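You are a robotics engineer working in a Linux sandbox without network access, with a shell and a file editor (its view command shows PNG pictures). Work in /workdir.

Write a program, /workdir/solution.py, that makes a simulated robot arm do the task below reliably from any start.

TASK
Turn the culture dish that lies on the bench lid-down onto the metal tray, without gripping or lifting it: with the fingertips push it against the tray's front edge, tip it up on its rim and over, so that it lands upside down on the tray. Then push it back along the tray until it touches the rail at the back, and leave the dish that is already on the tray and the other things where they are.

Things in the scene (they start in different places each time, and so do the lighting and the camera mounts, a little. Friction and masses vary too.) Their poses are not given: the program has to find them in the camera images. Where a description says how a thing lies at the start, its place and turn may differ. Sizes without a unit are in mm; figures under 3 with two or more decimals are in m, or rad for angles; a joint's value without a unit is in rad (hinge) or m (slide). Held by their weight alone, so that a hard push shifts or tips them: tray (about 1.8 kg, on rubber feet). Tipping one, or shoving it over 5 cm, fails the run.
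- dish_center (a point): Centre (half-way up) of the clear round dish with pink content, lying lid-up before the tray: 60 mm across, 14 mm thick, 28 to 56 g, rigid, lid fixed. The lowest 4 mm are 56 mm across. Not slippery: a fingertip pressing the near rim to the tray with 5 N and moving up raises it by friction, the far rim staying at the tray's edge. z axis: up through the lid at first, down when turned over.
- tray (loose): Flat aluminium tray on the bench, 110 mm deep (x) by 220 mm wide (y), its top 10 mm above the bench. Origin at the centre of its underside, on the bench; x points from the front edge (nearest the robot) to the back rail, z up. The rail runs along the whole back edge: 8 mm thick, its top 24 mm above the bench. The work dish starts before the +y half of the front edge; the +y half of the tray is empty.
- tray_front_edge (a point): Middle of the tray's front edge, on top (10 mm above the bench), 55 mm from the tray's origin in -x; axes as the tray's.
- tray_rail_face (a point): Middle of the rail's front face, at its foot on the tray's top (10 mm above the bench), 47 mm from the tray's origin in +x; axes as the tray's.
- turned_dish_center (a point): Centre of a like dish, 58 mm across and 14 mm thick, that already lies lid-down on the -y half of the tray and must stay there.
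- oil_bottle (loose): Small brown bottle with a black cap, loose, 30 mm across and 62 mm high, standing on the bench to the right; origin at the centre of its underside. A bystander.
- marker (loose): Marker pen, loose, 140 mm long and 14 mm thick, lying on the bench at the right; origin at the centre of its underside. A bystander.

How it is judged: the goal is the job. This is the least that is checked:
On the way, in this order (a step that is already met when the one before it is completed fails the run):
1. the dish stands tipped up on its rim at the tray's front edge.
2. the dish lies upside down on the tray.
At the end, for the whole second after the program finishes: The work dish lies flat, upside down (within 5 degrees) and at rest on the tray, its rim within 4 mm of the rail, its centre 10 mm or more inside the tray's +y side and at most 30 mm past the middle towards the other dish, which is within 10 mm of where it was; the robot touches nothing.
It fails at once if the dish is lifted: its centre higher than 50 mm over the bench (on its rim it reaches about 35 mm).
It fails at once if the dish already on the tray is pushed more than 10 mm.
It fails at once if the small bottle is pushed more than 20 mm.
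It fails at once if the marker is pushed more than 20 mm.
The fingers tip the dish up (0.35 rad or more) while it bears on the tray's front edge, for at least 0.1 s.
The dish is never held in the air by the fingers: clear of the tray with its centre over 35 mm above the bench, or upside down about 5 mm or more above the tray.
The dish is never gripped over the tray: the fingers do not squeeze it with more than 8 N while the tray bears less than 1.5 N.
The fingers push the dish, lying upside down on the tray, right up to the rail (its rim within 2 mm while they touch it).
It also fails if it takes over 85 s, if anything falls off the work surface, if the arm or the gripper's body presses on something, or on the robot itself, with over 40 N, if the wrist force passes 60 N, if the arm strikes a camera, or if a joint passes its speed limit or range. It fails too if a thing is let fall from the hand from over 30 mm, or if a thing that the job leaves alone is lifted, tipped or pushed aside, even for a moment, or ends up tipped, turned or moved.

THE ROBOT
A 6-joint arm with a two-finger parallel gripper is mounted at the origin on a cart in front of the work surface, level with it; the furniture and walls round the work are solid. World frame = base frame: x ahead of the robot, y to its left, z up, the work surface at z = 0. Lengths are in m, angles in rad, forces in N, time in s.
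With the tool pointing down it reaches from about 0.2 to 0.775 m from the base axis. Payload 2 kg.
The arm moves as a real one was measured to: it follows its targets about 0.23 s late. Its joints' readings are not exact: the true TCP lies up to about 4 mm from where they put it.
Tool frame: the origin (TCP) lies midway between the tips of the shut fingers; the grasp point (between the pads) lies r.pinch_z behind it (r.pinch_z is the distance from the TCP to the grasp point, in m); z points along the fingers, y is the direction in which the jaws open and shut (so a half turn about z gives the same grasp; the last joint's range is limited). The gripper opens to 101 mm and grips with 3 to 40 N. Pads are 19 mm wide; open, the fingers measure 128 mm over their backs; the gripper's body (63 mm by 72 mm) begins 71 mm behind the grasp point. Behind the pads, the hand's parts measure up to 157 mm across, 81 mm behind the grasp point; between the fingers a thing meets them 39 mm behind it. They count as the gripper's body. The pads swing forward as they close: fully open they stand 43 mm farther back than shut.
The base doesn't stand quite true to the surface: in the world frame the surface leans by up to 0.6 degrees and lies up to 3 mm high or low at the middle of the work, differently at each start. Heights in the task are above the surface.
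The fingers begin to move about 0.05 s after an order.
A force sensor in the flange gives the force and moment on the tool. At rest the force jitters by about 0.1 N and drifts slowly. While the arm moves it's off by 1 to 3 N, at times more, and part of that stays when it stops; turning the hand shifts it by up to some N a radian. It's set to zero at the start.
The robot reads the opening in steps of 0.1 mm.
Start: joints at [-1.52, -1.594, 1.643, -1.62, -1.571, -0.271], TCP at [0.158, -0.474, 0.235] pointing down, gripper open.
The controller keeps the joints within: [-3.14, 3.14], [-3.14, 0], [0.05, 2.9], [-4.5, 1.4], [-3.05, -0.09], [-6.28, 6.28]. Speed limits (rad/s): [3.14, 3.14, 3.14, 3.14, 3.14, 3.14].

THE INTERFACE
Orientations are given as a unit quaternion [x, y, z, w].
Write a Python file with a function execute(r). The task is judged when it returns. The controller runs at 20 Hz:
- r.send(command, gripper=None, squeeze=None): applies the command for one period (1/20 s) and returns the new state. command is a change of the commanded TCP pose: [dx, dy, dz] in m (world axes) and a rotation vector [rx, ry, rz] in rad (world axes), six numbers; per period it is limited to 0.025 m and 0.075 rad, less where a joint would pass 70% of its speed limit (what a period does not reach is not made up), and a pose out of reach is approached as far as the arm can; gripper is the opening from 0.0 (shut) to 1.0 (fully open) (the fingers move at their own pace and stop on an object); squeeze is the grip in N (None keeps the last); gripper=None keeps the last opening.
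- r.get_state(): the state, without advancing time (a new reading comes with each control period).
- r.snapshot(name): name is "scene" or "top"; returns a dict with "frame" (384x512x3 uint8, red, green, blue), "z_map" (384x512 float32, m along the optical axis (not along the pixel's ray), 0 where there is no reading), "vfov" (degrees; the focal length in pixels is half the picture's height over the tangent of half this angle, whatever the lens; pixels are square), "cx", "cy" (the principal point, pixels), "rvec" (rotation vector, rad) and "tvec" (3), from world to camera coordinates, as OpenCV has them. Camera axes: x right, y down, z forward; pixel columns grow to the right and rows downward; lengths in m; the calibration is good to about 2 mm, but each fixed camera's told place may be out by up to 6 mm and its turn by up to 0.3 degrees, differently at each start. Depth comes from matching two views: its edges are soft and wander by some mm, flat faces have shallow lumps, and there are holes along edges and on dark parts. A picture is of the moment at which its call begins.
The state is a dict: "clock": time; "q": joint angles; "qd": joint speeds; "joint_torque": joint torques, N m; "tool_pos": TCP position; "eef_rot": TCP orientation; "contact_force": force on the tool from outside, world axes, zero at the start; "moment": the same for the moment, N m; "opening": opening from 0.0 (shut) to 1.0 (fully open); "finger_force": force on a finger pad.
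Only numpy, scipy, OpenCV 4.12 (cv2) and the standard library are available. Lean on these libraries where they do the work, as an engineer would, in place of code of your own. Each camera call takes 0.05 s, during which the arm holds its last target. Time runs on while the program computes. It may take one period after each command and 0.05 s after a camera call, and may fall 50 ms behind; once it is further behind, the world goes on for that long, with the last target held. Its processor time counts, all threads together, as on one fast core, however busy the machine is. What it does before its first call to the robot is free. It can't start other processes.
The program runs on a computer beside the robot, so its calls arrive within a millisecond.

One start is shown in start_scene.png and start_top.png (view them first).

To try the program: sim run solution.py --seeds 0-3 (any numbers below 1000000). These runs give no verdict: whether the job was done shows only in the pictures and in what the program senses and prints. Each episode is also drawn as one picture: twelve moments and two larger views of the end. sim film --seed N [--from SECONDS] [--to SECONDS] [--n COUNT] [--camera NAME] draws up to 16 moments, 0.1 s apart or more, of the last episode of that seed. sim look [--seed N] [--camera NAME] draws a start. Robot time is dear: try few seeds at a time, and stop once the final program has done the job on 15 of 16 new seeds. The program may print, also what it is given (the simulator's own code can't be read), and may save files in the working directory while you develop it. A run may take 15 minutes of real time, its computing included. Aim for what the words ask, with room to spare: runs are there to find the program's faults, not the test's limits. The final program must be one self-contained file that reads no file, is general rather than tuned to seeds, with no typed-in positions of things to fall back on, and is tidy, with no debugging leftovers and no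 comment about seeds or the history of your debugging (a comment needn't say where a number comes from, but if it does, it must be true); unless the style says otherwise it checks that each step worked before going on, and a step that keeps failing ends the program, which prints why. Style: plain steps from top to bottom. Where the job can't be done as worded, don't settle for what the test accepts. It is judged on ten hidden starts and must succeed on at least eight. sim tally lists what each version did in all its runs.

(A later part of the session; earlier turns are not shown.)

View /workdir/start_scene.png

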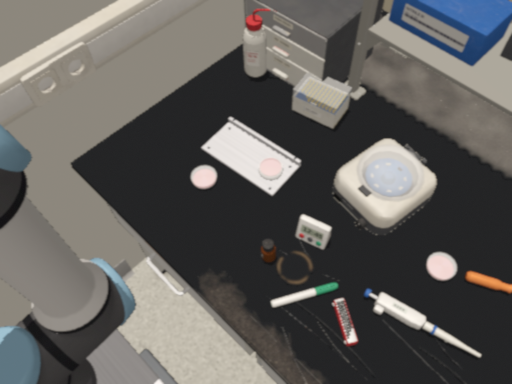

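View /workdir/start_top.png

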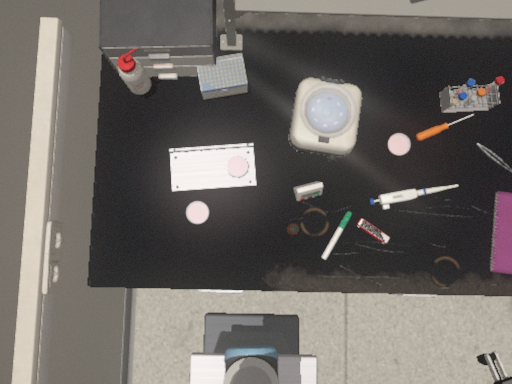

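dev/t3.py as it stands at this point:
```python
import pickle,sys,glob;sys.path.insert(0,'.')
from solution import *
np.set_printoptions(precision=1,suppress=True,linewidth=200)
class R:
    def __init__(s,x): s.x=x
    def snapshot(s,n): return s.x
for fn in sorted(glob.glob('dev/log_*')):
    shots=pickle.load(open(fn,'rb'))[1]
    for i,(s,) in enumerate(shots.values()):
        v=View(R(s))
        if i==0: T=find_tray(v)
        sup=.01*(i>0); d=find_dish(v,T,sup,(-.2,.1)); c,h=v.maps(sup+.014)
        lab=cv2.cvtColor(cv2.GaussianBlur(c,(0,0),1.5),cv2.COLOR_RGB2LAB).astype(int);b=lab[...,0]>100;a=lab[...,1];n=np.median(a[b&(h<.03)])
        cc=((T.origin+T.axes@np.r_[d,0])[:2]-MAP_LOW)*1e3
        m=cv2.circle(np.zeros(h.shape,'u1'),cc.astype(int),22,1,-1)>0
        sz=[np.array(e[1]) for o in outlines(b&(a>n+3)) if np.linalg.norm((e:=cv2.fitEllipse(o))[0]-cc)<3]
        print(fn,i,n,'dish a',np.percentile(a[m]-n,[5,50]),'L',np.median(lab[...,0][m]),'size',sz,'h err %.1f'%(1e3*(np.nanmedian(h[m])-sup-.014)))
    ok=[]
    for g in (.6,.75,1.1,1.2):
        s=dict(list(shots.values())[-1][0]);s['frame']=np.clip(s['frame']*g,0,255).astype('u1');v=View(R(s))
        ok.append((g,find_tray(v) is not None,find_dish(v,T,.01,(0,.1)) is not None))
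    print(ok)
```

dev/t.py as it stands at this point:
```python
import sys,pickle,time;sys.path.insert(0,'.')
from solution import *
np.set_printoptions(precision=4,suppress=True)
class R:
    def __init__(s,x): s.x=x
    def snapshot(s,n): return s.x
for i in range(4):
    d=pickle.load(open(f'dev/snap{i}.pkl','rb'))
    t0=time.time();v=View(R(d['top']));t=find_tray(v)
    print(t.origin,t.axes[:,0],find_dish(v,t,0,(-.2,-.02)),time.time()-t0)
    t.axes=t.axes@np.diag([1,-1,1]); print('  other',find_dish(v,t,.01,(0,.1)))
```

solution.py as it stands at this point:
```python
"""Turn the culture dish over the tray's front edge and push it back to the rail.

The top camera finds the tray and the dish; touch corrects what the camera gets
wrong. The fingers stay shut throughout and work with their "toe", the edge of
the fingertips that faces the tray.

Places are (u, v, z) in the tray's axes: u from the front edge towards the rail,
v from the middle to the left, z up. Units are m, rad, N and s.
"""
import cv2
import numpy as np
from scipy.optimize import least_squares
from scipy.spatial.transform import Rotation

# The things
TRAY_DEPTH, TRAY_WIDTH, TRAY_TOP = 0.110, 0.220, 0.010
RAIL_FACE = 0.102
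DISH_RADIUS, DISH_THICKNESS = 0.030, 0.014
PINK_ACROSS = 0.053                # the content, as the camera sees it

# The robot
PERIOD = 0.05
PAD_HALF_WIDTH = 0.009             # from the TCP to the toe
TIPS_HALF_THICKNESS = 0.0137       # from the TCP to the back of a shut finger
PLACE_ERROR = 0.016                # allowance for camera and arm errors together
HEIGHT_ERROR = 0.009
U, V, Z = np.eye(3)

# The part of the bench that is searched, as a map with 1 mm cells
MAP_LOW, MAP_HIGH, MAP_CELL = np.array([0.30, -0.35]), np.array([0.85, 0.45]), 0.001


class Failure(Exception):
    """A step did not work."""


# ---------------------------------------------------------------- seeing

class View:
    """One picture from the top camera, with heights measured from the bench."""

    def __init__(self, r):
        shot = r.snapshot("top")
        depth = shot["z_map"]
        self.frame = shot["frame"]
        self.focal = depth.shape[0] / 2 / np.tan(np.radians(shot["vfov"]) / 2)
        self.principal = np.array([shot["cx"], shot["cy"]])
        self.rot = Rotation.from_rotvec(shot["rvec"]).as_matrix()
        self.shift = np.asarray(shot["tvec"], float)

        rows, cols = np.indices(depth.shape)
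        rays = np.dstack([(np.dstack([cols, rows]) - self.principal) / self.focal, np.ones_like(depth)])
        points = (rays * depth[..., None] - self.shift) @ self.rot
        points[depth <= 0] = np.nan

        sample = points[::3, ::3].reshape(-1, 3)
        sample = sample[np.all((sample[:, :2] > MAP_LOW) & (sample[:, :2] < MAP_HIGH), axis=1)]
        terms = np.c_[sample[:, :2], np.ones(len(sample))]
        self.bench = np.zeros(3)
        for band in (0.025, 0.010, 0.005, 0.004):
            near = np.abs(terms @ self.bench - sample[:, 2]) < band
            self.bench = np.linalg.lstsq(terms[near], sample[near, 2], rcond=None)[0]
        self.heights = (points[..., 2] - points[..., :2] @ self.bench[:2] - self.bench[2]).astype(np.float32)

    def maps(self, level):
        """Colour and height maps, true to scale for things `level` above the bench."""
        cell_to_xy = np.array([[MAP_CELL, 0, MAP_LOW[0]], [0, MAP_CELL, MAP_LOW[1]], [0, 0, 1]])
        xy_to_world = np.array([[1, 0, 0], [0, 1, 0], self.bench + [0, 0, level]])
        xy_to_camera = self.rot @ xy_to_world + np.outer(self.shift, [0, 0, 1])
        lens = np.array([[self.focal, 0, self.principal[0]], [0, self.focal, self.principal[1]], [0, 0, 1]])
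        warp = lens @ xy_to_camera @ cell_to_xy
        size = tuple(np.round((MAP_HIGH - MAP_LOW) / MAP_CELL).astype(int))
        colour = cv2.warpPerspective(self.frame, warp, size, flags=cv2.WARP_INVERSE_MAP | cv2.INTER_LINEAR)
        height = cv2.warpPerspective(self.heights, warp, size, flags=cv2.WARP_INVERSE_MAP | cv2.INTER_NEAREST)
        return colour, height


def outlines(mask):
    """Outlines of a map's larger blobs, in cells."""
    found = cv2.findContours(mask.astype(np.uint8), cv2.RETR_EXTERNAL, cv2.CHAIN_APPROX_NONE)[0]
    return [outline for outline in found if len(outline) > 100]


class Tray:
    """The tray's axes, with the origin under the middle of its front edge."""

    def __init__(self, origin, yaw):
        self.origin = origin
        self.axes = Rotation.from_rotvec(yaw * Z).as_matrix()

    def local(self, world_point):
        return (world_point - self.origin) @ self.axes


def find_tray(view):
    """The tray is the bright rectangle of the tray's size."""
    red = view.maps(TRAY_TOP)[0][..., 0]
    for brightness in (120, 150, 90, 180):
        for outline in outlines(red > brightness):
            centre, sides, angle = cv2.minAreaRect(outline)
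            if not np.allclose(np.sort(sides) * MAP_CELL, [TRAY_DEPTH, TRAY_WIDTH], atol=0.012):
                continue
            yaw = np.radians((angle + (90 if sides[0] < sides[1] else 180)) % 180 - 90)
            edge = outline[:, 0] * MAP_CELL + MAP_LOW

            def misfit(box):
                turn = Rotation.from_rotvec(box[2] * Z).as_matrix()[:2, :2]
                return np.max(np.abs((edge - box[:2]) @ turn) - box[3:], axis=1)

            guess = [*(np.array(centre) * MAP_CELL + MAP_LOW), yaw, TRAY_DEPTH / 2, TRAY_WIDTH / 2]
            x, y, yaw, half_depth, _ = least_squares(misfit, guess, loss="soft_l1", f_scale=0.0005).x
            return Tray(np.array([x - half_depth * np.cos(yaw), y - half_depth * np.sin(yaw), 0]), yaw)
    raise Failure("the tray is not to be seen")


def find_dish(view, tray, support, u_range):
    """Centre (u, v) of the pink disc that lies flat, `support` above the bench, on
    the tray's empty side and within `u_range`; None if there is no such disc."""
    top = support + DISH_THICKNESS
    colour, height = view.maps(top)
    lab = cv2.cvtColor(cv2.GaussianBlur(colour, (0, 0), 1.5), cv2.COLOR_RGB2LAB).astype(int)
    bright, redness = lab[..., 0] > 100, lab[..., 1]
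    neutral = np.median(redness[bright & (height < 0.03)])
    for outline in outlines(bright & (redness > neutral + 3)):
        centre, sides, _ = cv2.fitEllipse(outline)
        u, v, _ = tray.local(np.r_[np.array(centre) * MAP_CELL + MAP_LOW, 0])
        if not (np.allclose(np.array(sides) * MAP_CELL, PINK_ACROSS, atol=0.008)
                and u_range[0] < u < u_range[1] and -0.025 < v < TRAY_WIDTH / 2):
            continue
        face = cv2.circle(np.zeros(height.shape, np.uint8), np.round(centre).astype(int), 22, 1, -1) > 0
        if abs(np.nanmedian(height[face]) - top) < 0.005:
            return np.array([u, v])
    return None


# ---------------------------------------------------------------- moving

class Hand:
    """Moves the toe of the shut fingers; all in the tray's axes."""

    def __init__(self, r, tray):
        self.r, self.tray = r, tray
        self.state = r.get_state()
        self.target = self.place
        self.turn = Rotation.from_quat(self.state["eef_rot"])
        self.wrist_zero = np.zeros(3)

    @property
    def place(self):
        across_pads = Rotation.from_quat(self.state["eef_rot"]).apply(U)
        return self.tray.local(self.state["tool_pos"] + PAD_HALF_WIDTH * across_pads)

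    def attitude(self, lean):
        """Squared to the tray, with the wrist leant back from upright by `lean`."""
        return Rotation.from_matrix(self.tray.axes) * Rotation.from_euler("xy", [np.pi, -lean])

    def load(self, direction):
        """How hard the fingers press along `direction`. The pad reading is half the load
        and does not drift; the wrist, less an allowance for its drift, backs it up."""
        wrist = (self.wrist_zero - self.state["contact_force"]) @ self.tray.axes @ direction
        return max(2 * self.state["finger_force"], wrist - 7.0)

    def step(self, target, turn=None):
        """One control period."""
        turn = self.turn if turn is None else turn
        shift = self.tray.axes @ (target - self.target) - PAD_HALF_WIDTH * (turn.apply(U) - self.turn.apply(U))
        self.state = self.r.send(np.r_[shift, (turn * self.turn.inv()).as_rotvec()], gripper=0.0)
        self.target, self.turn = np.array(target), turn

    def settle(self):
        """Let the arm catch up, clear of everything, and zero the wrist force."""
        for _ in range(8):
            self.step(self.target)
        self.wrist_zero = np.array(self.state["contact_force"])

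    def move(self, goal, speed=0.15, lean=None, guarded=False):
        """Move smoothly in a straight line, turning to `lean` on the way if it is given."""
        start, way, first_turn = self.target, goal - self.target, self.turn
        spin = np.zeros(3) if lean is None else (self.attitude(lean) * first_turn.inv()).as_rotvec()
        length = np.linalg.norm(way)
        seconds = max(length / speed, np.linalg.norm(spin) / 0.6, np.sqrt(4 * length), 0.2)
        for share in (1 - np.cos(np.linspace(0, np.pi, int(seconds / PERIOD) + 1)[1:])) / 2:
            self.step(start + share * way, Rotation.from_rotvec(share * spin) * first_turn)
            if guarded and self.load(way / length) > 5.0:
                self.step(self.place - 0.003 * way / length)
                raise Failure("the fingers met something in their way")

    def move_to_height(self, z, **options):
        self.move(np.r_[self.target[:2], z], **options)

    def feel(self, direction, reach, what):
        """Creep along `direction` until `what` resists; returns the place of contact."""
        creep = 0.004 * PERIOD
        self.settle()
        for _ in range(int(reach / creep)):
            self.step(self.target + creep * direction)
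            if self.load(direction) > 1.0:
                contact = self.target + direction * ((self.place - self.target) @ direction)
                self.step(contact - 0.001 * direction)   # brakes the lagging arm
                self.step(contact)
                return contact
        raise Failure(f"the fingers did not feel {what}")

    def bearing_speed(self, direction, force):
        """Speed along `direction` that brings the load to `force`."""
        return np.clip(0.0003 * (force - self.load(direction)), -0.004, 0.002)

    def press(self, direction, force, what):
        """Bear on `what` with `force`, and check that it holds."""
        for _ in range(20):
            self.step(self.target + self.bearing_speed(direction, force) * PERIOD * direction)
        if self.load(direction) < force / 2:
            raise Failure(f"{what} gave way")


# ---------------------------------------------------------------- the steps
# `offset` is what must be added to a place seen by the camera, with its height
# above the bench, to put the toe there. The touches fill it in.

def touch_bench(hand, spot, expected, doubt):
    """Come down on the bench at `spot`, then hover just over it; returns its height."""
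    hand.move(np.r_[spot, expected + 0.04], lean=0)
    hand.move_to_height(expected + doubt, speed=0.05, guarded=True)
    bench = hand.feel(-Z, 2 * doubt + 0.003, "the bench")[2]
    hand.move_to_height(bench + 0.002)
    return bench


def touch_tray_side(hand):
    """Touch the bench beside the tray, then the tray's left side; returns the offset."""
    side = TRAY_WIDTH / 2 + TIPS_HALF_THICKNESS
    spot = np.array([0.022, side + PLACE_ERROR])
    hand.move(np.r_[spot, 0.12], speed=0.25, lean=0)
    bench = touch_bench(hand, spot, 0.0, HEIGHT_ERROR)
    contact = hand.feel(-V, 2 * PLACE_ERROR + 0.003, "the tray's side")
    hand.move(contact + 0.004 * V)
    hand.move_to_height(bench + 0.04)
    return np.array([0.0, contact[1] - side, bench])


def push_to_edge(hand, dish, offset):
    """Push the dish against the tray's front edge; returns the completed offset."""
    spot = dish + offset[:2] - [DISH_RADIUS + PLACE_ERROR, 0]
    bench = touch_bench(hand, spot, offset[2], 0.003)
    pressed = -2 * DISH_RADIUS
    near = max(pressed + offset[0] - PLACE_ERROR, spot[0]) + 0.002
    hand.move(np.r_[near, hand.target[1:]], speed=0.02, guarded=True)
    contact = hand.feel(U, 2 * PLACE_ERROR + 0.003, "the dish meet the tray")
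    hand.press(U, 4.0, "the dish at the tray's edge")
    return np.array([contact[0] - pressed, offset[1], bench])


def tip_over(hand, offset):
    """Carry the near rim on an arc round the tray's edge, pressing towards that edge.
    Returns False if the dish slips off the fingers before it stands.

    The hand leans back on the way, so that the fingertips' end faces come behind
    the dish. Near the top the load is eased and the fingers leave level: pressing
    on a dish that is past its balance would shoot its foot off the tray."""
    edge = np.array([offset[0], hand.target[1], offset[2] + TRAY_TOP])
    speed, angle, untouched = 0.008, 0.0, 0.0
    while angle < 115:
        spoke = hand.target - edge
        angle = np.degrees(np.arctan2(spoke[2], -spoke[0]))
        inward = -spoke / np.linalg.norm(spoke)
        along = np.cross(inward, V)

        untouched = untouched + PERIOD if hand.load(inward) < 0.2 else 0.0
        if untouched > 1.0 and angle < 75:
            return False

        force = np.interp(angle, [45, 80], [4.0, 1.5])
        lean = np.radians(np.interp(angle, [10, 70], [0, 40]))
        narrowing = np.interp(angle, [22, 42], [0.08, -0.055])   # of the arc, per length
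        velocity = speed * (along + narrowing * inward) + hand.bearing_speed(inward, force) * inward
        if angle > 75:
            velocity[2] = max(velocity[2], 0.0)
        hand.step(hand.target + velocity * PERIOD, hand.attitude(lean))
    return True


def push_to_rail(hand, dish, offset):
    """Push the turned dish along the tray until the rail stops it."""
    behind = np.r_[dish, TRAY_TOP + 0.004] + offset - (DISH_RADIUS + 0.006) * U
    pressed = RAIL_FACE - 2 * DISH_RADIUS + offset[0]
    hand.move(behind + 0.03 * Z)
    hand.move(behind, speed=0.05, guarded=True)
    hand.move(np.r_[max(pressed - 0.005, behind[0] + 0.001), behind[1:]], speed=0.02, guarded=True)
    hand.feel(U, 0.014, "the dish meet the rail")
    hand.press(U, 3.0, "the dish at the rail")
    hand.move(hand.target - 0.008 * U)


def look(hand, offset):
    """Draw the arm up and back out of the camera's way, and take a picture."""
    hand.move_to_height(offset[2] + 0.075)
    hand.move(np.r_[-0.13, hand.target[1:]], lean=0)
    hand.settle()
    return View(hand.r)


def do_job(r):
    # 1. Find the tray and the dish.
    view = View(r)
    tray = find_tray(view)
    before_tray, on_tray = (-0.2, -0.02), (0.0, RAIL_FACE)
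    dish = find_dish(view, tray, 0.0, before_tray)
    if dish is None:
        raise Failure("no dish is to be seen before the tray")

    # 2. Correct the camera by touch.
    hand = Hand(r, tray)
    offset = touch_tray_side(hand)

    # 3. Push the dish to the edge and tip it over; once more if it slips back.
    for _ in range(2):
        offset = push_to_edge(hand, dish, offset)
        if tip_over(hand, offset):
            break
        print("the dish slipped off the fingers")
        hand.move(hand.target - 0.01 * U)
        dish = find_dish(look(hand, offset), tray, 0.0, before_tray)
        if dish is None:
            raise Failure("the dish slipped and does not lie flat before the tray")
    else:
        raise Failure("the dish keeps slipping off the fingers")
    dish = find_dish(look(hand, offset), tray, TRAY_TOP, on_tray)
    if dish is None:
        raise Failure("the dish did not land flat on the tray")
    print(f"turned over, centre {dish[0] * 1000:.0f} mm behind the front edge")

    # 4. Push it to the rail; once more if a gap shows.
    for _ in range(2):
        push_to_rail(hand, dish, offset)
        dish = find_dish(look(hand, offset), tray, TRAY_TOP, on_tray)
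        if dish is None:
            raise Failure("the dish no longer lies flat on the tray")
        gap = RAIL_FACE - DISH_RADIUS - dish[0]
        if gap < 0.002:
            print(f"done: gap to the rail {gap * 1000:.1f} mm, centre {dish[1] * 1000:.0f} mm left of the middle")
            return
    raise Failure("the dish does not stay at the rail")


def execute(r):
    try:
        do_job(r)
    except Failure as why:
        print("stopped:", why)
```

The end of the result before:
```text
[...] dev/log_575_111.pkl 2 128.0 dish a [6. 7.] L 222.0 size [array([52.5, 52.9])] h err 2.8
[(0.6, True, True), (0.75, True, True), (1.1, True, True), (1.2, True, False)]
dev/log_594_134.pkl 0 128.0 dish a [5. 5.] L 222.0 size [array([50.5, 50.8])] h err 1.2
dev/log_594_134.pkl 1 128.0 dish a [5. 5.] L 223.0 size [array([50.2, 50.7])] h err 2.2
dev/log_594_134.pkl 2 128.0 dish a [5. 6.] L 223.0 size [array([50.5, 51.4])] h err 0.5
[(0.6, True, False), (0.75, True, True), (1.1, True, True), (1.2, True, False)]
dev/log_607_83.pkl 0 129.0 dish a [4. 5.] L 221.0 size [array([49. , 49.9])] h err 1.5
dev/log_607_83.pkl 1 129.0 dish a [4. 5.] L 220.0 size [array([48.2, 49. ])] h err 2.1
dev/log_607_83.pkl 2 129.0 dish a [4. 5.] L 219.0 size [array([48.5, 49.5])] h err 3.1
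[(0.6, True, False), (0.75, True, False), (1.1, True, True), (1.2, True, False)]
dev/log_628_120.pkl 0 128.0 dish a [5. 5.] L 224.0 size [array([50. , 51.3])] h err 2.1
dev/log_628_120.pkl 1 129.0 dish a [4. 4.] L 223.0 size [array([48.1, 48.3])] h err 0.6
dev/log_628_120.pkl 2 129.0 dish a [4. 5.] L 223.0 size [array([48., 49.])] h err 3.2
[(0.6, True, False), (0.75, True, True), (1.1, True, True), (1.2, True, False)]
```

```bash
cd /workdir; cp solution.py dev/old.py; python3 - <<'E'
s=open('solution.py').read()
a=s.index("def find_dish");b=s.index("# ---------------------------------------------------------------- moving")
s=s[:a]+'''def find_dish(view, tray, support, u_range):
    """Centre (u, v) of the pink disc that lies `support` above the bench, on the
    tray's empty side and within `u_range`; None if there is no such disc."""
    top = support + DISH_THICKNESS
    colour, height = view.maps(top)
    redness = cv2.cvtColor(colour.astype(np.float32) / 255, cv2.COLOR_RGB2LAB)[..., 1]

    # How much redder a disc is than the ring round it, and how high it lies, for every cell.
    radius = np.hypot(*np.ogrid[-33:34, -33:34]) * MAP_CELL
    disc = (radius < PINK_RADIUS).astype(np.float32)
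    ring = (radius < PINK_RADIUS + 0.006) - disc
    pinkness = cv2.filter2D(redness, -1, disc / disc.sum() - ring / ring.sum())
    readings = cv2.filter2D(np.isfinite(height).astype(np.float32), -1, disc)
    mean_height = cv2.filter2D(np.nan_to_num(height), -1, disc) / np.maximum(readings, 1)

    rows, cols = np.nonzero((pinkness > 1.5) & (np.abs(mean_height - top) < 0.007))
    u, v, _ = tray.local(np.c_[np.c_[cols, rows] * MAP_CELL + MAP_LOW, np.zeros(len(rows))]).T
    inside = (u_range[0] < u) & (u < u_range[1]) & (-0.025 < v) & (v < TRAY_WIDTH / 2)
    if not inside.any():
        return None
    scores = np.where(inside, pinkness[rows, cols], 0)
    peak = scores > 0.95 * scores.max()
    return np.array([np.mean(u[peak]), np.mean(v[peak])])


'''+s[b:]
s=s.replace("PINK_ACROSS = 0.053                # the content, as the camera sees it","PINK_RADIUS = 0.026                # of the content, as the camera sees it")
a=s.index("def outlines");b=s.index("class Tray")
s=s[:a]+s[b:]
s=s.replace('''        for outline in outlines(red > brightness):
''','''        bright = (red > brightness).astype(np.uint8)
        for outline in cv2.findContours(bright, cv2.RETR_EXTERNAL, cv2.CHAIN_APPROX_NONE)[0]:
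''')
open('solution.py','w').write(s)
E
cat > dev/t3.py <<'E'
import pickle,sys,glob,time;sys.path.insert(0,'.');sys.path.insert(0,'dev')
from solution import *
import old
np.set_printoptions(precision=1,suppress=True,linewidth=200)
class R:
    def __init__(s,x): s.x=x
    def snapshot(s,n): return s.x
f=lambda d:None if d is None else d*1e3
sets=[[s[0] for s in pickle.load(open(fn,'rb'))[1].values()] for fn in sorted(glob.glob('dev/log_*'))]+[[pickle.load(open(f'dev/snap{i}.pkl','rb'))['top']] for i in range(4)]
for shots in sets:
    for i,s in enumerate(shots):
        v=View(R(s))
        if i==0: T=find_tray(v)
        A=[(0,(-.2,-.02)),(.01,(0,.102))]
        if i: A=A[::-1]
        out=[f(old.find_dish(v,T,*A[0])),'|'];t0=time.time()
        for g in (1,.6,.75,1.1,1.15):
            v=View(R(dict(s,frame=np.clip(s['frame']*float(g),0,255).astype('u1'))));out.append(f(find_dish(v,T,*A[0])))
        print(i,*out,'absent:',find_dish(View(R(s)),T,*A[1]),round((time.time()-t0)/6,2))
E
python3 dev/t3.py
```

```text
0 [-71.1  62.5] | [-71.1  62.6] [-71.2  62.6] [-71.1  62.6] [-70.9  62.5] [-70.8  62.5] absent: None 0.37
1 [34.  66.2] | [34.  66.1] [34.  66.1] [34.  66.1] [34.3 66.1] [34.5 66.7] absent: None 0.38
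2 [72.7 66.1] | [72.8 65.9] [72.8 65.9] [72.8 65.9] [72.8 65.9] [72.9 66.8] absent: None 0.28
0 [-61.6  37.5] | [-61.3  37.5] [-61.3  37.5] [-61.3  37.5] [-61.3  37.5] [-61.1  38. ] absent: None 0.31
1 [35.8 32.4] | [35.9 32.6] [36.  32.8] [35.9 32.6] [35.9 32.6] [35.8 32.7] absent: None 0.41
2 [73.1 33.3] | [73.  33.6] [73.3 33.6] [73.1 33.4] [72.7 33.5] [73.6 33.1] absent: None 0.3
0 [-50.5  50.7] | [-50.3  51.1] [-50.3  51.1] [-50.3  51.1] [-50.3  51.1] [-50.2  51.2] absent: None 0.37
1 [28.4 53.6] | [28.7 53.5] [28.5 53.3] [28.8 53.3] [28.5 53.3] [29.3 54. ] absent: None 0.29
2 [73.4 55.9] | [73.5 55.7] [73.5 55.7] [73.5 55.7] [73.5 55.7] [73.7 55.9] absent: None 0.32
0 [-78.6  38.1] | [-78.4  38.4] [-78.6  38.6] [-78.6  38.6] [-78.4  38.4] [-78.2  38.9] absent: None 0.3
1 [31.1 31.9] | [31.3 31.5] [31.3 31.5] [31.3 31.6] [31.3 31.5] [31.4 32.1] absent: [-0.   0.1] 0.31
2 [72.9 30.7] | [72.6 30.5] [72.8 30.6] [72.6 30.5] [72.6 30.3] [73.2 30.8] absent: [-0.   0.1] 0.29
0 [-55.4  63.8] | [-55.5  64.4] [-55.5  64.4] [-55.5  64.6] [-53.7  67.3] None absent: None 0.31
0 [-77.2  40.6] | [-77.   40.3] [-77.3  40.3] [-77.3  40.6] None None absent: None 0.29
0 [-71.7  40.8] | [-71.3  40.8] [-71.1  40.8] [-71.2  40.6] [-71.1  40.8] None absent: None 0.34
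0 [-62.5  54.3] | [-62.3  54.9] [-62.4  54.8] [-62.3  55.2] [-62.4  55.3] None absent: None 0.34
```

```bash
cd /workdir; for s in $(seq 100 129); do sim look --seed $s --camera top; done | tail -2; python3 - <<'E'
import cv2,glob,numpy as np
t=[]
for f in sorted(glob.glob('pics/look*'))[:30]:
    im=cv2.imread(f);c=im[125:245,150:300] if im.shape[0]==384 else im
    lab=cv2.cvtColor(c.astype('f4')/255,cv2.COLOR_BGR2LAB);a=cv2.blur(lab[...,1]*(lab[...,0]>60),(11,11));y,x=np.unravel_index(a.argmax(),a.shape)
    b=lab[...,0]>70
    print(f,im.shape,c[y-3:y+4,x-3:x+4].mean((0,1)).round()[::-1],np.median(c[b],0)[::-1],round(a.max()-np.median(lab[...,1][b]),1));t.append(cv2.resize(c,(300,240)))
cv2.imwrite('dev/o.png',np.vstack([np.hstack(t[i:i+6]) for i in range(0,30,6)]))
E
```

View /workdir/dev/o.png

```text
picture: /workdir/pics/look_30.png
picture: /workdir/pics/look_31.png
pics/look_10.png (384, 512, 3) [239. 220. 222.] [241. 243. 238.] 8.5
pics/look_11.png (384, 512, 3) [239. 219. 223.] [241. 238. 237.] 7.1
pics/look_12.png (384, 512, 3) [238. 213. 209.] [226. 222. 214.] 8.6
pics/look_13.png (384, 512, 3) [240. 211. 204.] [221. 214. 211.] 7.2
pics/look_14.png (384, 512, 3) [240. 217. 217.] [229. 227. 222.] 8.2
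pics/look_15.png (384, 512, 3) [233. 217. 220.] [234. 233. 236.] 5.0
pics/look_16.png (384, 512, 3) [232. 220. 224.] [234. 236. 240.] 4.3
pics/look_17.png (384, 512, 3) [232. 218. 223.] [233. 236. 241.] 5.6
pics/look_18.png (384, 512, 3) [227. 211. 215.] [232. 234. 237.] 6.2
pics/look_19.png (384, 512, 3) [238. 213. 213.] [212. 209. 210.] 7.3
pics/look_2.png (384, 512, 3) [226. 211. 216.] [232. 234. 236.] 6.2
pics/look_20.png (384, 512, 3) [231. 210. 216.] [232. 229. 228.] 7.4
pics/look_21.png (384, 512, 3) [239. 223. 227.] [240. 241. 244.] 6.1
pics/look_22.png (384, 512, 3) [232. 217. 222.] [234. 235. 239.] 5.3
pics/look_23.png (384, 512, 3) [234. 211. 211.] [229. 226. 226.] 7.2
pics/look_24.png (384, 512, 3) [233. 215. 216.] [239. 240. 234.] 7.9
pics/look_25.png (384, 512, 3) [245. 219. 215.] [223. 218. 216.] 7.3
pics/look_26.png (384, 512, 3) [240. 220. 220.] [243. 240. 242.] 6.1
pics/look_27.png (384, 512, 3) [228. 214. 217.] [230. 233. 230.] 6.8
pics/look_28.png (384, 512, 3) [234. 213. 216.] [225. 222. 218.] 7.7
pics/look_29.png (384, 512, 3) [235. 214. 215.] [220. 222. 219.] 9.1
pics/look_3.png (384, 512, 3) [235. 213. 218.] [238. 233. 230.] 7.4
pics/look_30.png (384, 512, 3) [240. 216. 216.] [238. 240. 238.] 9.4
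pics/look_31.png (384, 512, 3) [235. 211. 211.] [226. 221. 219.] 7.0
pics/look_4.png (384, 512, 3) [237. 214. 215.] [229. 228. 230.] 7.6
pics/look_5.png (384, 512, 3) [234. 216. 219.] [236. 236. 237.] 6.2
pics/look_6.png (384, 512, 3) [239. 216. 215.] [235. 230. 229.] 6.7
pics/look_7.png (384, 512, 3) [232. 217. 220.] [235. 236. 238.] 5.5
pics/look_8.png (384, 512, 3) [241. 217. 215.] [219. 217. 214.] 7.7
pics/look_9.png (384, 512, 3) [230. 212. 217.] [234. 236. 241.] 6.3
```

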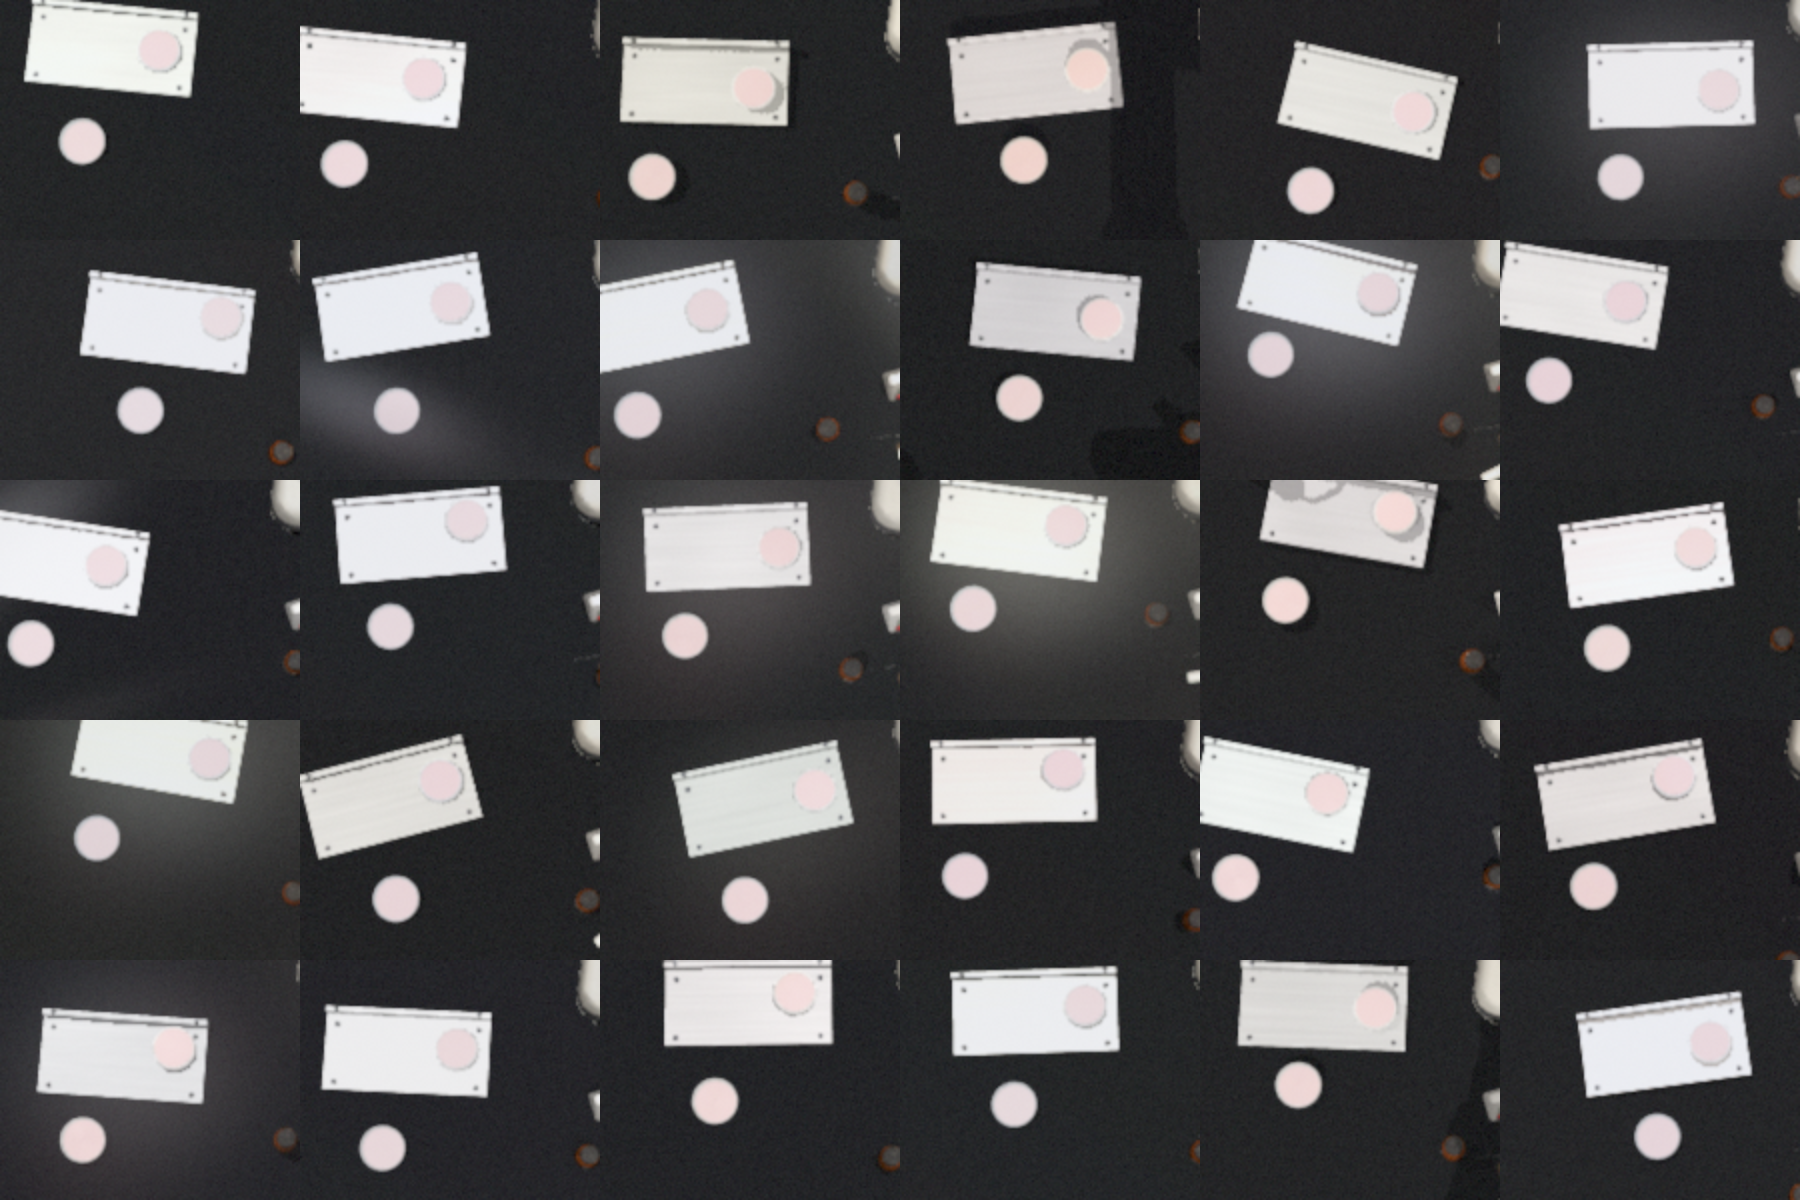

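```bash
cd /workdir; python3 - <<'E'
s=open('solution.py').read()
s=s.replace('''    redness = cv2.cvtColor(colour.astype(np.float32) / 255, cv2.COLOR_RGB2LAB)[..., 1]
''','''    lightness, redness, _ = cv2.split(cv2.cvtColor(colour.astype(np.float32) / 255, cv2.COLOR_RGB2LAB))
    redness[lightness < 50] = 0   # glare tints the dark bench
''').replace("pinkness > 1.5","pinkness > 2.0")
open('solution.py','w').write(s)
E
sed -i "s/'absent:',find_dish(View(R(s)),T,\*A\[1\])/'absent:',f(find_dish(View(R(s)),T,*A[1]))/; s/(1,.6,.75,1.1,1.15)/(1,.75,1.05)/" dev/t3.py; python3 dev/t3.py
python3 - <<'E'
import cv2,glob,numpy as np
r=np.hypot(*np.ogrid[-14:15,-14:15])*2.5;d=(r<26).astype('f4');g=(r<32)-d;o=[]
for f in sorted(glob.glob('/workdir/pics/look*')):
    c=cv2.imread(f)[110:260,120:290];L,a,_=cv2.split(cv2.cvtColor(c.astype('f4')/255,cv2.COLOR_BGR2LAB));a[L<50]=0
    p=cv2.filter2D(a,-1,d/d.sum()-g/g.sum());m=[]
    for k in range(3):
        y,x=np.unravel_index(p.argmax(),p.shape);m.append(p.max());cv2.circle(p,(x,y),22,0,-1)
    o.append(m)
print(np.min(o,0),np.max(o,0))
E
```

```text
0 [-71.1  62.5] | [-71.2  62.6] [-71.1  62.6] [-71.2  62.6] absent: None 0.28
1 [34.  66.2] | [34.  66.1] [34.  66.1] [34.  66.1] absent: None 0.2
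2 [72.7 66.1] | [72.8 65.9] [72.8 65.9] [72.9 66.1] absent: None 0.22
0 [-61.6  37.5] | [-61.3  37.5] [-61.3  37.5] [-61.4  37.4] absent: None 0.19
1 [35.8 32.4] | [35.9 32.6] [35.9 32.6] [35.9 32.6] absent: None 0.19
2 [73.1 33.3] | [73.  33.6] [73.1 33.4] [73.1 33.4] absent: None 0.2
0 [-50.5  50.7] | [-50.8  50.4] [-50.6  50.6] [-50.9  50.3] absent: None 0.22
1 [28.4 53.6] | [28.4 53.5] [28.1 53.3] [28.7 53.5] absent: None 0.2
2 [73.4 55.9] | [73.5 55.7] [73.5 55.7] [73.5 55.7] absent: None 0.22
0 [-78.6  38.1] | [-78.9  37.9] [-78.8  38.3] [-78.9  38. ] absent: None 0.2
1 [31.1 31.9] | [31.3 31.5] [31.3 31.6] [31.1 31.7] absent: None 0.2
2 [72.9 30.7] | [72.6 30.5] [72.6 30.5] [72.5 30.4] absent: None 0.2
0 [-55.4  63.8] | [-55.6  63.8] [-55.5  63.9] [-55.5  63.9] absent: None 0.2
0 [-77.2  40.6] | [-77.3  40.3] [-77.3  40.4] [-77.2  40.6] absent: None 0.2
0 [-71.7  40.8] | [-71.3  40.8] [-71.5  40.9] [-71.3  40.8] absent: None 0.21
0 [-62.5  54.3] | [-62.4  54.8] [-62.4  54.8] [-62.4  54.8] absent: None 0.19
[3.7679577  3.691941   0.09355553] [7.8218265  6.769173   0.74238575]
```

```bash
cd /workdir; sim run solution.py --seeds 108-115; sed -n 1,135p solution.py
```

```text
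seed 108: ran (51.13 s, 0.53 s of it while the program computed)
  peaks (forces smoothed over 0.04 s; joint_speed as a share of its limit): {'wrist_N': 9.08, 'joint_speed': 0.46}
  printed:
    turned over, centre 35 mm behind the front edge
    done: gap to the rail -0.6 mm, centre 17 mm left of the middle
seed 109: ran (51.28 s, 0.68 s of it while the program computed)
  peaks (forces smoothed over 0.04 s; joint_speed as a share of its limit): {'wrist_N': 9.17, 'joint_speed': 0.45}
  printed:
    turned over, centre 28 mm behind the front edge
    done: gap to the rail -1.1 mm, centre 29 mm left of the middle
seed 110: ran (55.51 s, 0.81 s of it while the program computed)
  peaks (forces smoothed over 0.04 s; joint_speed as a share of its limit): {'wrist_N': 8.07, 'joint_speed': 0.47}
  printed:
    turned over, centre 35 mm behind the front edge
    done: gap to the rail -0.4 mm, centre 57 mm left of the middle
seed 111: ran (50.61 s, 0.71 s of it while the program computed)
  peaks (forces smoothed over 0.04 s; joint_speed as a share of its limit): {'wrist_N': 9.16, 'joint_speed': 0.48}
  printed:
    turned over, centre 33 mm behind the front edge
    done: gap to the rail -1.2 mm, centre 28 mm left of the middle
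seed 112: ran (55.67 s, 0.37 s of it while the program computed)
  peaks (forces smoothed over 0.04 s; joint_speed as a share of its limit): {'wrist_N': 7.91, 'joint_speed': 0.46}
  printed:
    turned over, centre 31 mm behind the front edge
    done: gap to the rail -0.7 mm, centre 40 mm left of the middle
seed 113: ran (50.19 s, 0.29 s of it while the program computed)
  peaks (forces smoothed over 0.04 s; joint_speed as a share of its limit): {'wrist_N': 15.0, 'joint_speed': 0.49}
  printed:
    turned over, centre 33 mm behind the front edge
    done: gap to the rail -1.2 mm, centre 65 mm left of the middle
seed 114: ran (53.52 s, 0.37 s of it while the program computed)
  peaks (forces smoothed over 0.04 s; joint_speed as a share of its limit): {'wrist_N': 9.76, 'joint_speed': 0.49}
  printed:
    turned over, centre 35 mm behind the front edge
    done: gap to the rail -0.3 mm, centre 24 mm left of the middle
seed 115: ran (53.98 s, 0.43 s of it while the program computed)
  peaks (forces smoothed over 0.04 s; joint_speed as a share of its limit): {'wrist_N': 13.59, 'joint_speed': 0.47}
  printed:
    turned over, centre 33 mm behind the front edge
    done: gap to the rail -0.9 mm, centre 25 mm left of the middle
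seed 108 drawn, picture: /workdir/pics/film_27_108.png
seed 109 drawn, picture: /workdir/pics/film_27_109.png
seed 110 drawn, picture: /workdir/pics/film_27_110.png
seed 111 drawn, picture: /workdir/pics/film_27_111.png
seed 112 drawn, picture: /workdir/pics/film_27_112.png
seed 113 drawn, picture: /workdir/pics/film_27_113.png
seed 114 drawn, picture: /workdir/pics/film_27_114.png
seed 115 drawn, picture: /workdir/pics/film_27_115.png
8 run
"""Turn the culture dish over the tray's front edge and push it back to the rail.

The top camera finds the tray and the dish; touch corrects what the camera gets
wrong. The fingers stay shut throughout and work with their "toe", the edge of
the fingertips that faces the tray.

Places are (u, v, z) in the tray's axes: u from the front edge towards the rail,
v from the middle to the left, z up. Units are m, rad, N and s.
"""
import cv2
import numpy as np
from scipy.optimize import least_squares
from scipy.spatial.transform import Rotation

# The things
TRAY_DEPTH, TRAY_WIDTH, TRAY_TOP = 0.110, 0.220, 0.010
RAIL_FACE = 0.102
DISH_RADIUS, DISH_THICKNESS = 0.030, 0.014
PINK_RADIUS = 0.026                # of the content, as the camera sees it

# The robot
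PERIOD = 0.05
PAD_HALF_WIDTH = 0.009             # from the TCP to the toe
TIPS_HALF_THICKNESS = 0.0137       # from the TCP to the back of a shut finger
PLACE_ERROR = 0.016                # allowance for camera and arm errors together
HEIGHT_ERROR = 0.009
U, V, Z = np.eye(3)

# The part of the bench that is searched, as a map with 1 mm cells
MAP_LOW, MAP_HIGH, MAP_CELL = np.array([0.30, -0.35]), np.array([0.85, 0.45]), 0.001


class Failure(Exception):
    """A step did not work."""


# ---------------------------------------------------------------- seeing

class View:
    """One picture from the top camera, with heights measured from the bench."""

    def __init__(self, r):
        shot = r.snapshot("top")
        depth = shot["z_map"]
        self.frame = shot["frame"]
        self.focal = depth.shape[0] / 2 / np.tan(np.radians(shot["vfov"]) / 2)
        self.principal = np.array([shot["cx"], shot["cy"]])
        self.rot = Rotation.from_rotvec(shot["rvec"]).as_matrix()
        self.shift = np.asarray(shot["tvec"], float)

        rows, cols = np.indices(depth.shape)
        rays = np.dstack([(np.dstack([cols, rows]) - self.principal) / self.focal, np.ones_like(depth)])
        points = (rays * depth[..., None] - self.shift) @ self.rot
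        points[depth <= 0] = np.nan

        sample = points[::3, ::3].reshape(-1, 3)
        sample = sample[np.all((sample[:, :2] > MAP_LOW) & (sample[:, :2] < MAP_HIGH), axis=1)]
        terms = np.c_[sample[:, :2], np.ones(len(sample))]
        self.bench = np.zeros(3)
        for band in (0.025, 0.010, 0.005, 0.004):
            near = np.abs(terms @ self.bench - sample[:, 2]) < band
            self.bench = np.linalg.lstsq(terms[near], sample[near, 2], rcond=None)[0]
        self.heights = (points[..., 2] - points[..., :2] @ self.bench[:2] - self.bench[2]).astype(np.float32)

    def maps(self, level):
        """Colour and height maps, true to scale for things `level` above the bench."""
        cell_to_xy = np.array([[MAP_CELL, 0, MAP_LOW[0]], [0, MAP_CELL, MAP_LOW[1]], [0, 0, 1]])
        xy_to_world = np.array([[1, 0, 0], [0, 1, 0], self.bench + [0, 0, level]])
        xy_to_camera = self.rot @ xy_to_world + np.outer(self.shift, [0, 0, 1])
        lens = np.array([[self.focal, 0, self.principal[0]], [0, self.focal, self.principal[1]], [0, 0, 1]])
        warp = lens @ xy_to_camera @ cell_to_xy
        size = tuple(np.round((MAP_HIGH - MAP_LOW) / MAP_CELL).astype(int))
        colour = cv2.warpPerspective(self.frame, warp, size, flags=cv2.WARP_INVERSE_MAP | cv2.INTER_LINEAR)
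        height = cv2.warpPerspective(self.heights, warp, size, flags=cv2.WARP_INVERSE_MAP | cv2.INTER_NEAREST)
        return colour, height


class Tray:
    """The tray's axes, with the origin under the middle of its front edge."""

    def __init__(self, origin, yaw):
        self.origin = origin
        self.axes = Rotation.from_rotvec(yaw * Z).as_matrix()

    def local(self, world_point):
        return (world_point - self.origin) @ self.axes


def find_tray(view):
    """The tray is the bright rectangle of the tray's size."""
    red = view.maps(TRAY_TOP)[0][..., 0]
    for brightness in (120, 150, 90, 180):
        bright = (red > brightness).astype(np.uint8)
        for outline in cv2.findContours(bright, cv2.RETR_EXTERNAL, cv2.CHAIN_APPROX_NONE)[0]:
            centre, sides, angle = cv2.minAreaRect(outline)
            if not np.allclose(np.sort(sides) * MAP_CELL, [TRAY_DEPTH, TRAY_WIDTH], atol=0.012):
                continue
            yaw = np.radians((angle + (90 if sides[0] < sides[1] else 180)) % 180 - 90)
            edge = outline[:, 0] * MAP_CELL + MAP_LOW

            def misfit(box):
                turn = Rotation.from_rotvec(box[2] * Z).as_matrix()[:2, :2]
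                return np.max(np.abs((edge - box[:2]) @ turn) - box[3:], axis=1)

            guess = [*(np.array(centre) * MAP_CELL + MAP_LOW), yaw, TRAY_DEPTH / 2, TRAY_WIDTH / 2]
            x, y, yaw, half_depth, _ = least_squares(misfit, guess, loss="soft_l1", f_scale=0.0005).x
            return Tray(np.array([x - half_depth * np.cos(yaw), y - half_depth * np.sin(yaw), 0]), yaw)
    raise Failure("the tray is not to be seen")


def find_dish(view, tray, support, u_range):
    """Centre (u, v) of the pink disc that lies `support` above the bench, on the
    tray's empty side and within `u_range`; None if there is no such disc."""
    top = support + DISH_THICKNESS
    colour, height = view.maps(top)
    lightness, redness, _ = cv2.split(cv2.cvtColor(colour.astype(np.float32) / 255, cv2.COLOR_RGB2LAB))
    redness[lightness < 50] = 0   # glare tints the dark bench

    # How much redder a disc is than the ring round it, and how high it lies, for every cell.
    radius = np.hypot(*np.ogrid[-33:34, -33:34]) * MAP_CELL
    disc = (radius < PINK_RADIUS).astype(np.float32)
    ring = (radius < PINK_RADIUS + 0.006) - disc
    pinkness = cv2.filter2D(redness, -1, disc / disc.sum() - ring / ring.sum())
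    readings = cv2.filter2D(np.isfinite(height).astype(np.float32), -1, disc)
    mean_height = cv2.filter2D(np.nan_to_num(height), -1, disc) / np.maximum(readings, 1)

    rows, cols = np.nonzero((pinkness > 2.0) & (np.abs(mean_height - top) < 0.007))
    u, v, _ = tray.local(np.c_[np.c_[cols, rows] * MAP_CELL + MAP_LOW, np.zeros(len(rows))]).T
    inside = (u_range[0] < u) & (u < u_range[1]) & (-0.025 < v) & (v < TRAY_WIDTH / 2)
    if not inside.any():
        return None
    scores = np.where(inside, pinkness[rows, cols], 0)
    peak = scores > 0.95 * scores.max()
    return np.array([np.mean(u[peak]), np.mean(v[peak])])
```

```bash
cd /workdir; sim run solution.py --seeds 116-123 | grep -v drawn; python3 - <<'E'
import cv2,glob,numpy as np
t=[]
for s in range(108,124):
    im=cv2.imread(sorted(glob.glob(f'pics/film_*_{s}.png'))[-1]);a=cv2.resize(im[:225,:300][30:190,70:230],(220,220),interpolation=cv2.INTER_CUBIC);b=cv2.resize(im[675:,600:][60:380,140:460],(220,220),interpolation=cv2.INTER_AREA)
    c=np.hstack([a,b]);cv2.putText(c,str(s),(3,215),0,.6,(0,255,255),2);t.append(c)
cv2.imwrite('dev/o.png',np.vstack([np.hstack(t[i:i+4]) for i in range(0,16,4)]))
E
```

View /workdir/dev/o.png

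```text
seed 116: ran (53.28 s, 0.58 s of it while the program computed)
  peaks (forces smoothed over 0.04 s; joint_speed as a share of its limit): {'wrist_N': 11.36, 'joint_speed': 0.48}
  printed:
    turned over, centre 36 mm behind the front edge
    done: gap to the rail -1.5 mm, centre 50 mm left of the middle
seed 117: ran (53.76 s, 0.61 s of it while the program computed)
  peaks (forces smoothed over 0.04 s; joint_speed as a share of its limit): {'wrist_N': 10.9, 'joint_speed': 0.48}
  printed:
    turned over, centre 29 mm behind the front edge
    done: gap to the rail -0.7 mm, centre 35 mm left of the middle
seed 118: ran (53.27 s, 0.32 s of it while the program computed)
  peaks (forces smoothed over 0.04 s; joint_speed as a share of its limit): {'wrist_N': 6.16, 'joint_speed': 0.44}
  printed:
    turned over, centre 34 mm behind the front edge
    done: gap to the rail -1.1 mm, centre 27 mm left of the middle
seed 119: ran (53.99 s, 0.54 s of it while the program computed)
  peaks (forces smoothed over 0.04 s; joint_speed as a share of its limit): {'wrist_N': 6.24, 'joint_speed': 0.43}
  printed:
    turned over, centre 29 mm behind the front edge
    done: gap to the rail -1.0 mm, centre 18 mm left of the middle
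seed 120: ran (51.62 s, 0.62 s of it while the program computed)
  peaks (forces smoothed over 0.04 s; joint_speed as a share of its limit): {'wrist_N': 7.84, 'joint_speed': 0.48}
  printed:
    turned over, centre 32 mm behind the front edge
    done: gap to the rail -1.0 mm, centre 50 mm left of the middle
seed 121: ran (51.92 s, 0.57 s of it while the program computed)
  peaks (forces smoothed over 0.04 s; joint_speed as a share of its limit): {'wrist_N': 10.63, 'joint_speed': 0.48}
  printed:
    turned over, centre 31 mm behind the front edge
    done: gap to the rail -1.9 mm, centre 66 mm left of the middle
seed 122: ran (52.96 s, 0.71 s of it while the program computed)
  peaks (forces smoothed over 0.04 s; joint_speed as a share of its limit): {'wrist_N': 9.02, 'joint_speed': 0.45}
  printed:
    turned over, centre 35 mm behind the front edge
    done: gap to the rail -1.1 mm, centre 38 mm left of the middle
seed 123: ran (52.89 s, 0.49 s of it while the program computed)
  peaks (forces smoothed over 0.04 s; joint_speed as a share of its limit): {'wrist_N': 7.11, 'joint_speed': 0.45}
  printed:
    turned over, centre 35 mm behind the front edge
    done: gap to the rail -0.6 mm, centre 56 mm left of the middle
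8 run
```

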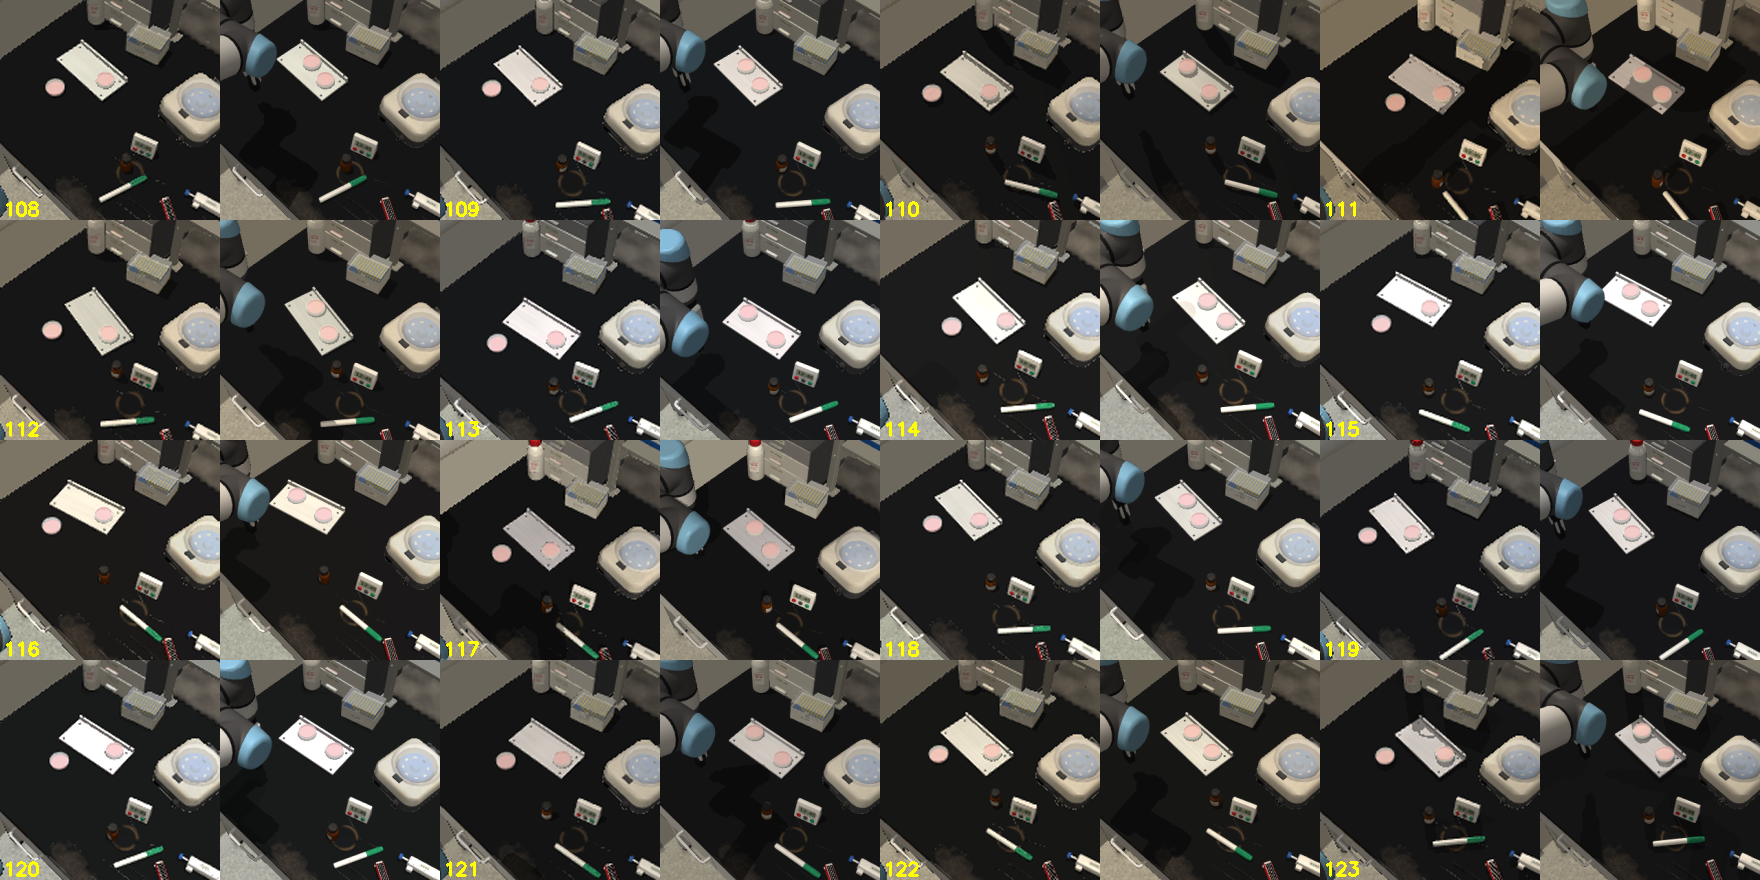

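```bash
cd /workdir; python3 - <<'E'
import cv2,numpy as np
end=dict(zip(range(108,124),[17,29,57,28,40,65,24,25,50,35,27,18,50,66,38,56]))
for s,e in end.items():
    c=cv2.imread(f'pics/look_{s-98}.png')[105:260,120:300];cs=cv2.findContours((c[...,2]>130).astype('u1'),0,1)[0]
    R=[cv2.minAreaRect(x) for x in cs];t=[r for r in R if 78<max(r[1])<95 and 38<min(r[1])<50][0];d=[r for r in R if 19<min(r[1]) and max(r[1])<27][0]
    a=np.radians(t[2]+(0 if t[1][0]>t[1][1] else 90));ax=np.array([np.cos(a),np.sin(a)]);ax*=-np.sign(ax[0])
    v=(np.array(d[0])-t[0])@ax*220/max(t[1]);print(s,round(v),e,round(e-v))
E
sim tally; rm -rf __pycache__
```

```text
108 26 17 -9
109 32 29 -3
110 66 57 -9
111 26 28 2
112 46 40 -6
113 70 65 -5
114 21 24 3
115 27 25 -2
116 51 50 -1
117 38 35 -3
118 24 27 3
119 23 18 -5
120 48 50 2
121 61 66 5
122 47 38 -9
123 63 56 -7
version 1, dev/grab.py: 4 runs, on seeds 0-3; peak wrist force 0 N, highest fall 0 mm, largest shift of a thing to be left alone 0 mm
version 2, dev/e1.py: 1 runs, on seeds 1; peak wrist force 35 N, highest fall 0 mm, largest shift of a thing to be left alone 0 mm
version 3, dev/run.py: 1 runs, on seeds 1; peak wrist force 10 N, highest fall 0 mm, largest shift of a thing to be left alone 0 mm
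version 4, dev/run.py: 1 runs, on seeds 1; peak wrist force 10 N, highest fall 5 mm, largest shift of a thing to be left alone 0 mm
version 5, dev/e3.py: 1 runs, on seeds 1; peak wrist force 4 N, highest fall 0 mm, largest shift of a thing to be left alone 0 mm
version 6, dev/run.py: 1 runs, on seeds 1; peak wrist force 10 N, highest fall 6 mm, largest shift of a thing to be left alone 0 mm
version 7, dev/e4.py: 1 runs, on seeds 1; peak wrist force 6 N, highest fall 0 mm, largest shift of a thing to be left alone 0 mm
version 8, dev/run.py: 4 runs, on seeds 0-3; peak wrist force 10 N, highest fall 8 mm, largest shift of a thing to be left alone 0 mm
version 9, dev/run.py: 4 runs, on seeds 4-7; peak wrist force 12 N, highest fall 9 mm, largest shift of a thing to be left alone 0 mm
version 10, dev/slip.py: 1 runs, on seeds 4; peak wrist force 10 N, highest fall 6 mm, largest shift of a thing to be left alone 0 mm
version 11, solution.py as it stands: 16 runs, on seeds 108-123; peak wrist force 15 N, highest fall 9 mm, largest shift of a thing to be left alone 0 mm
```

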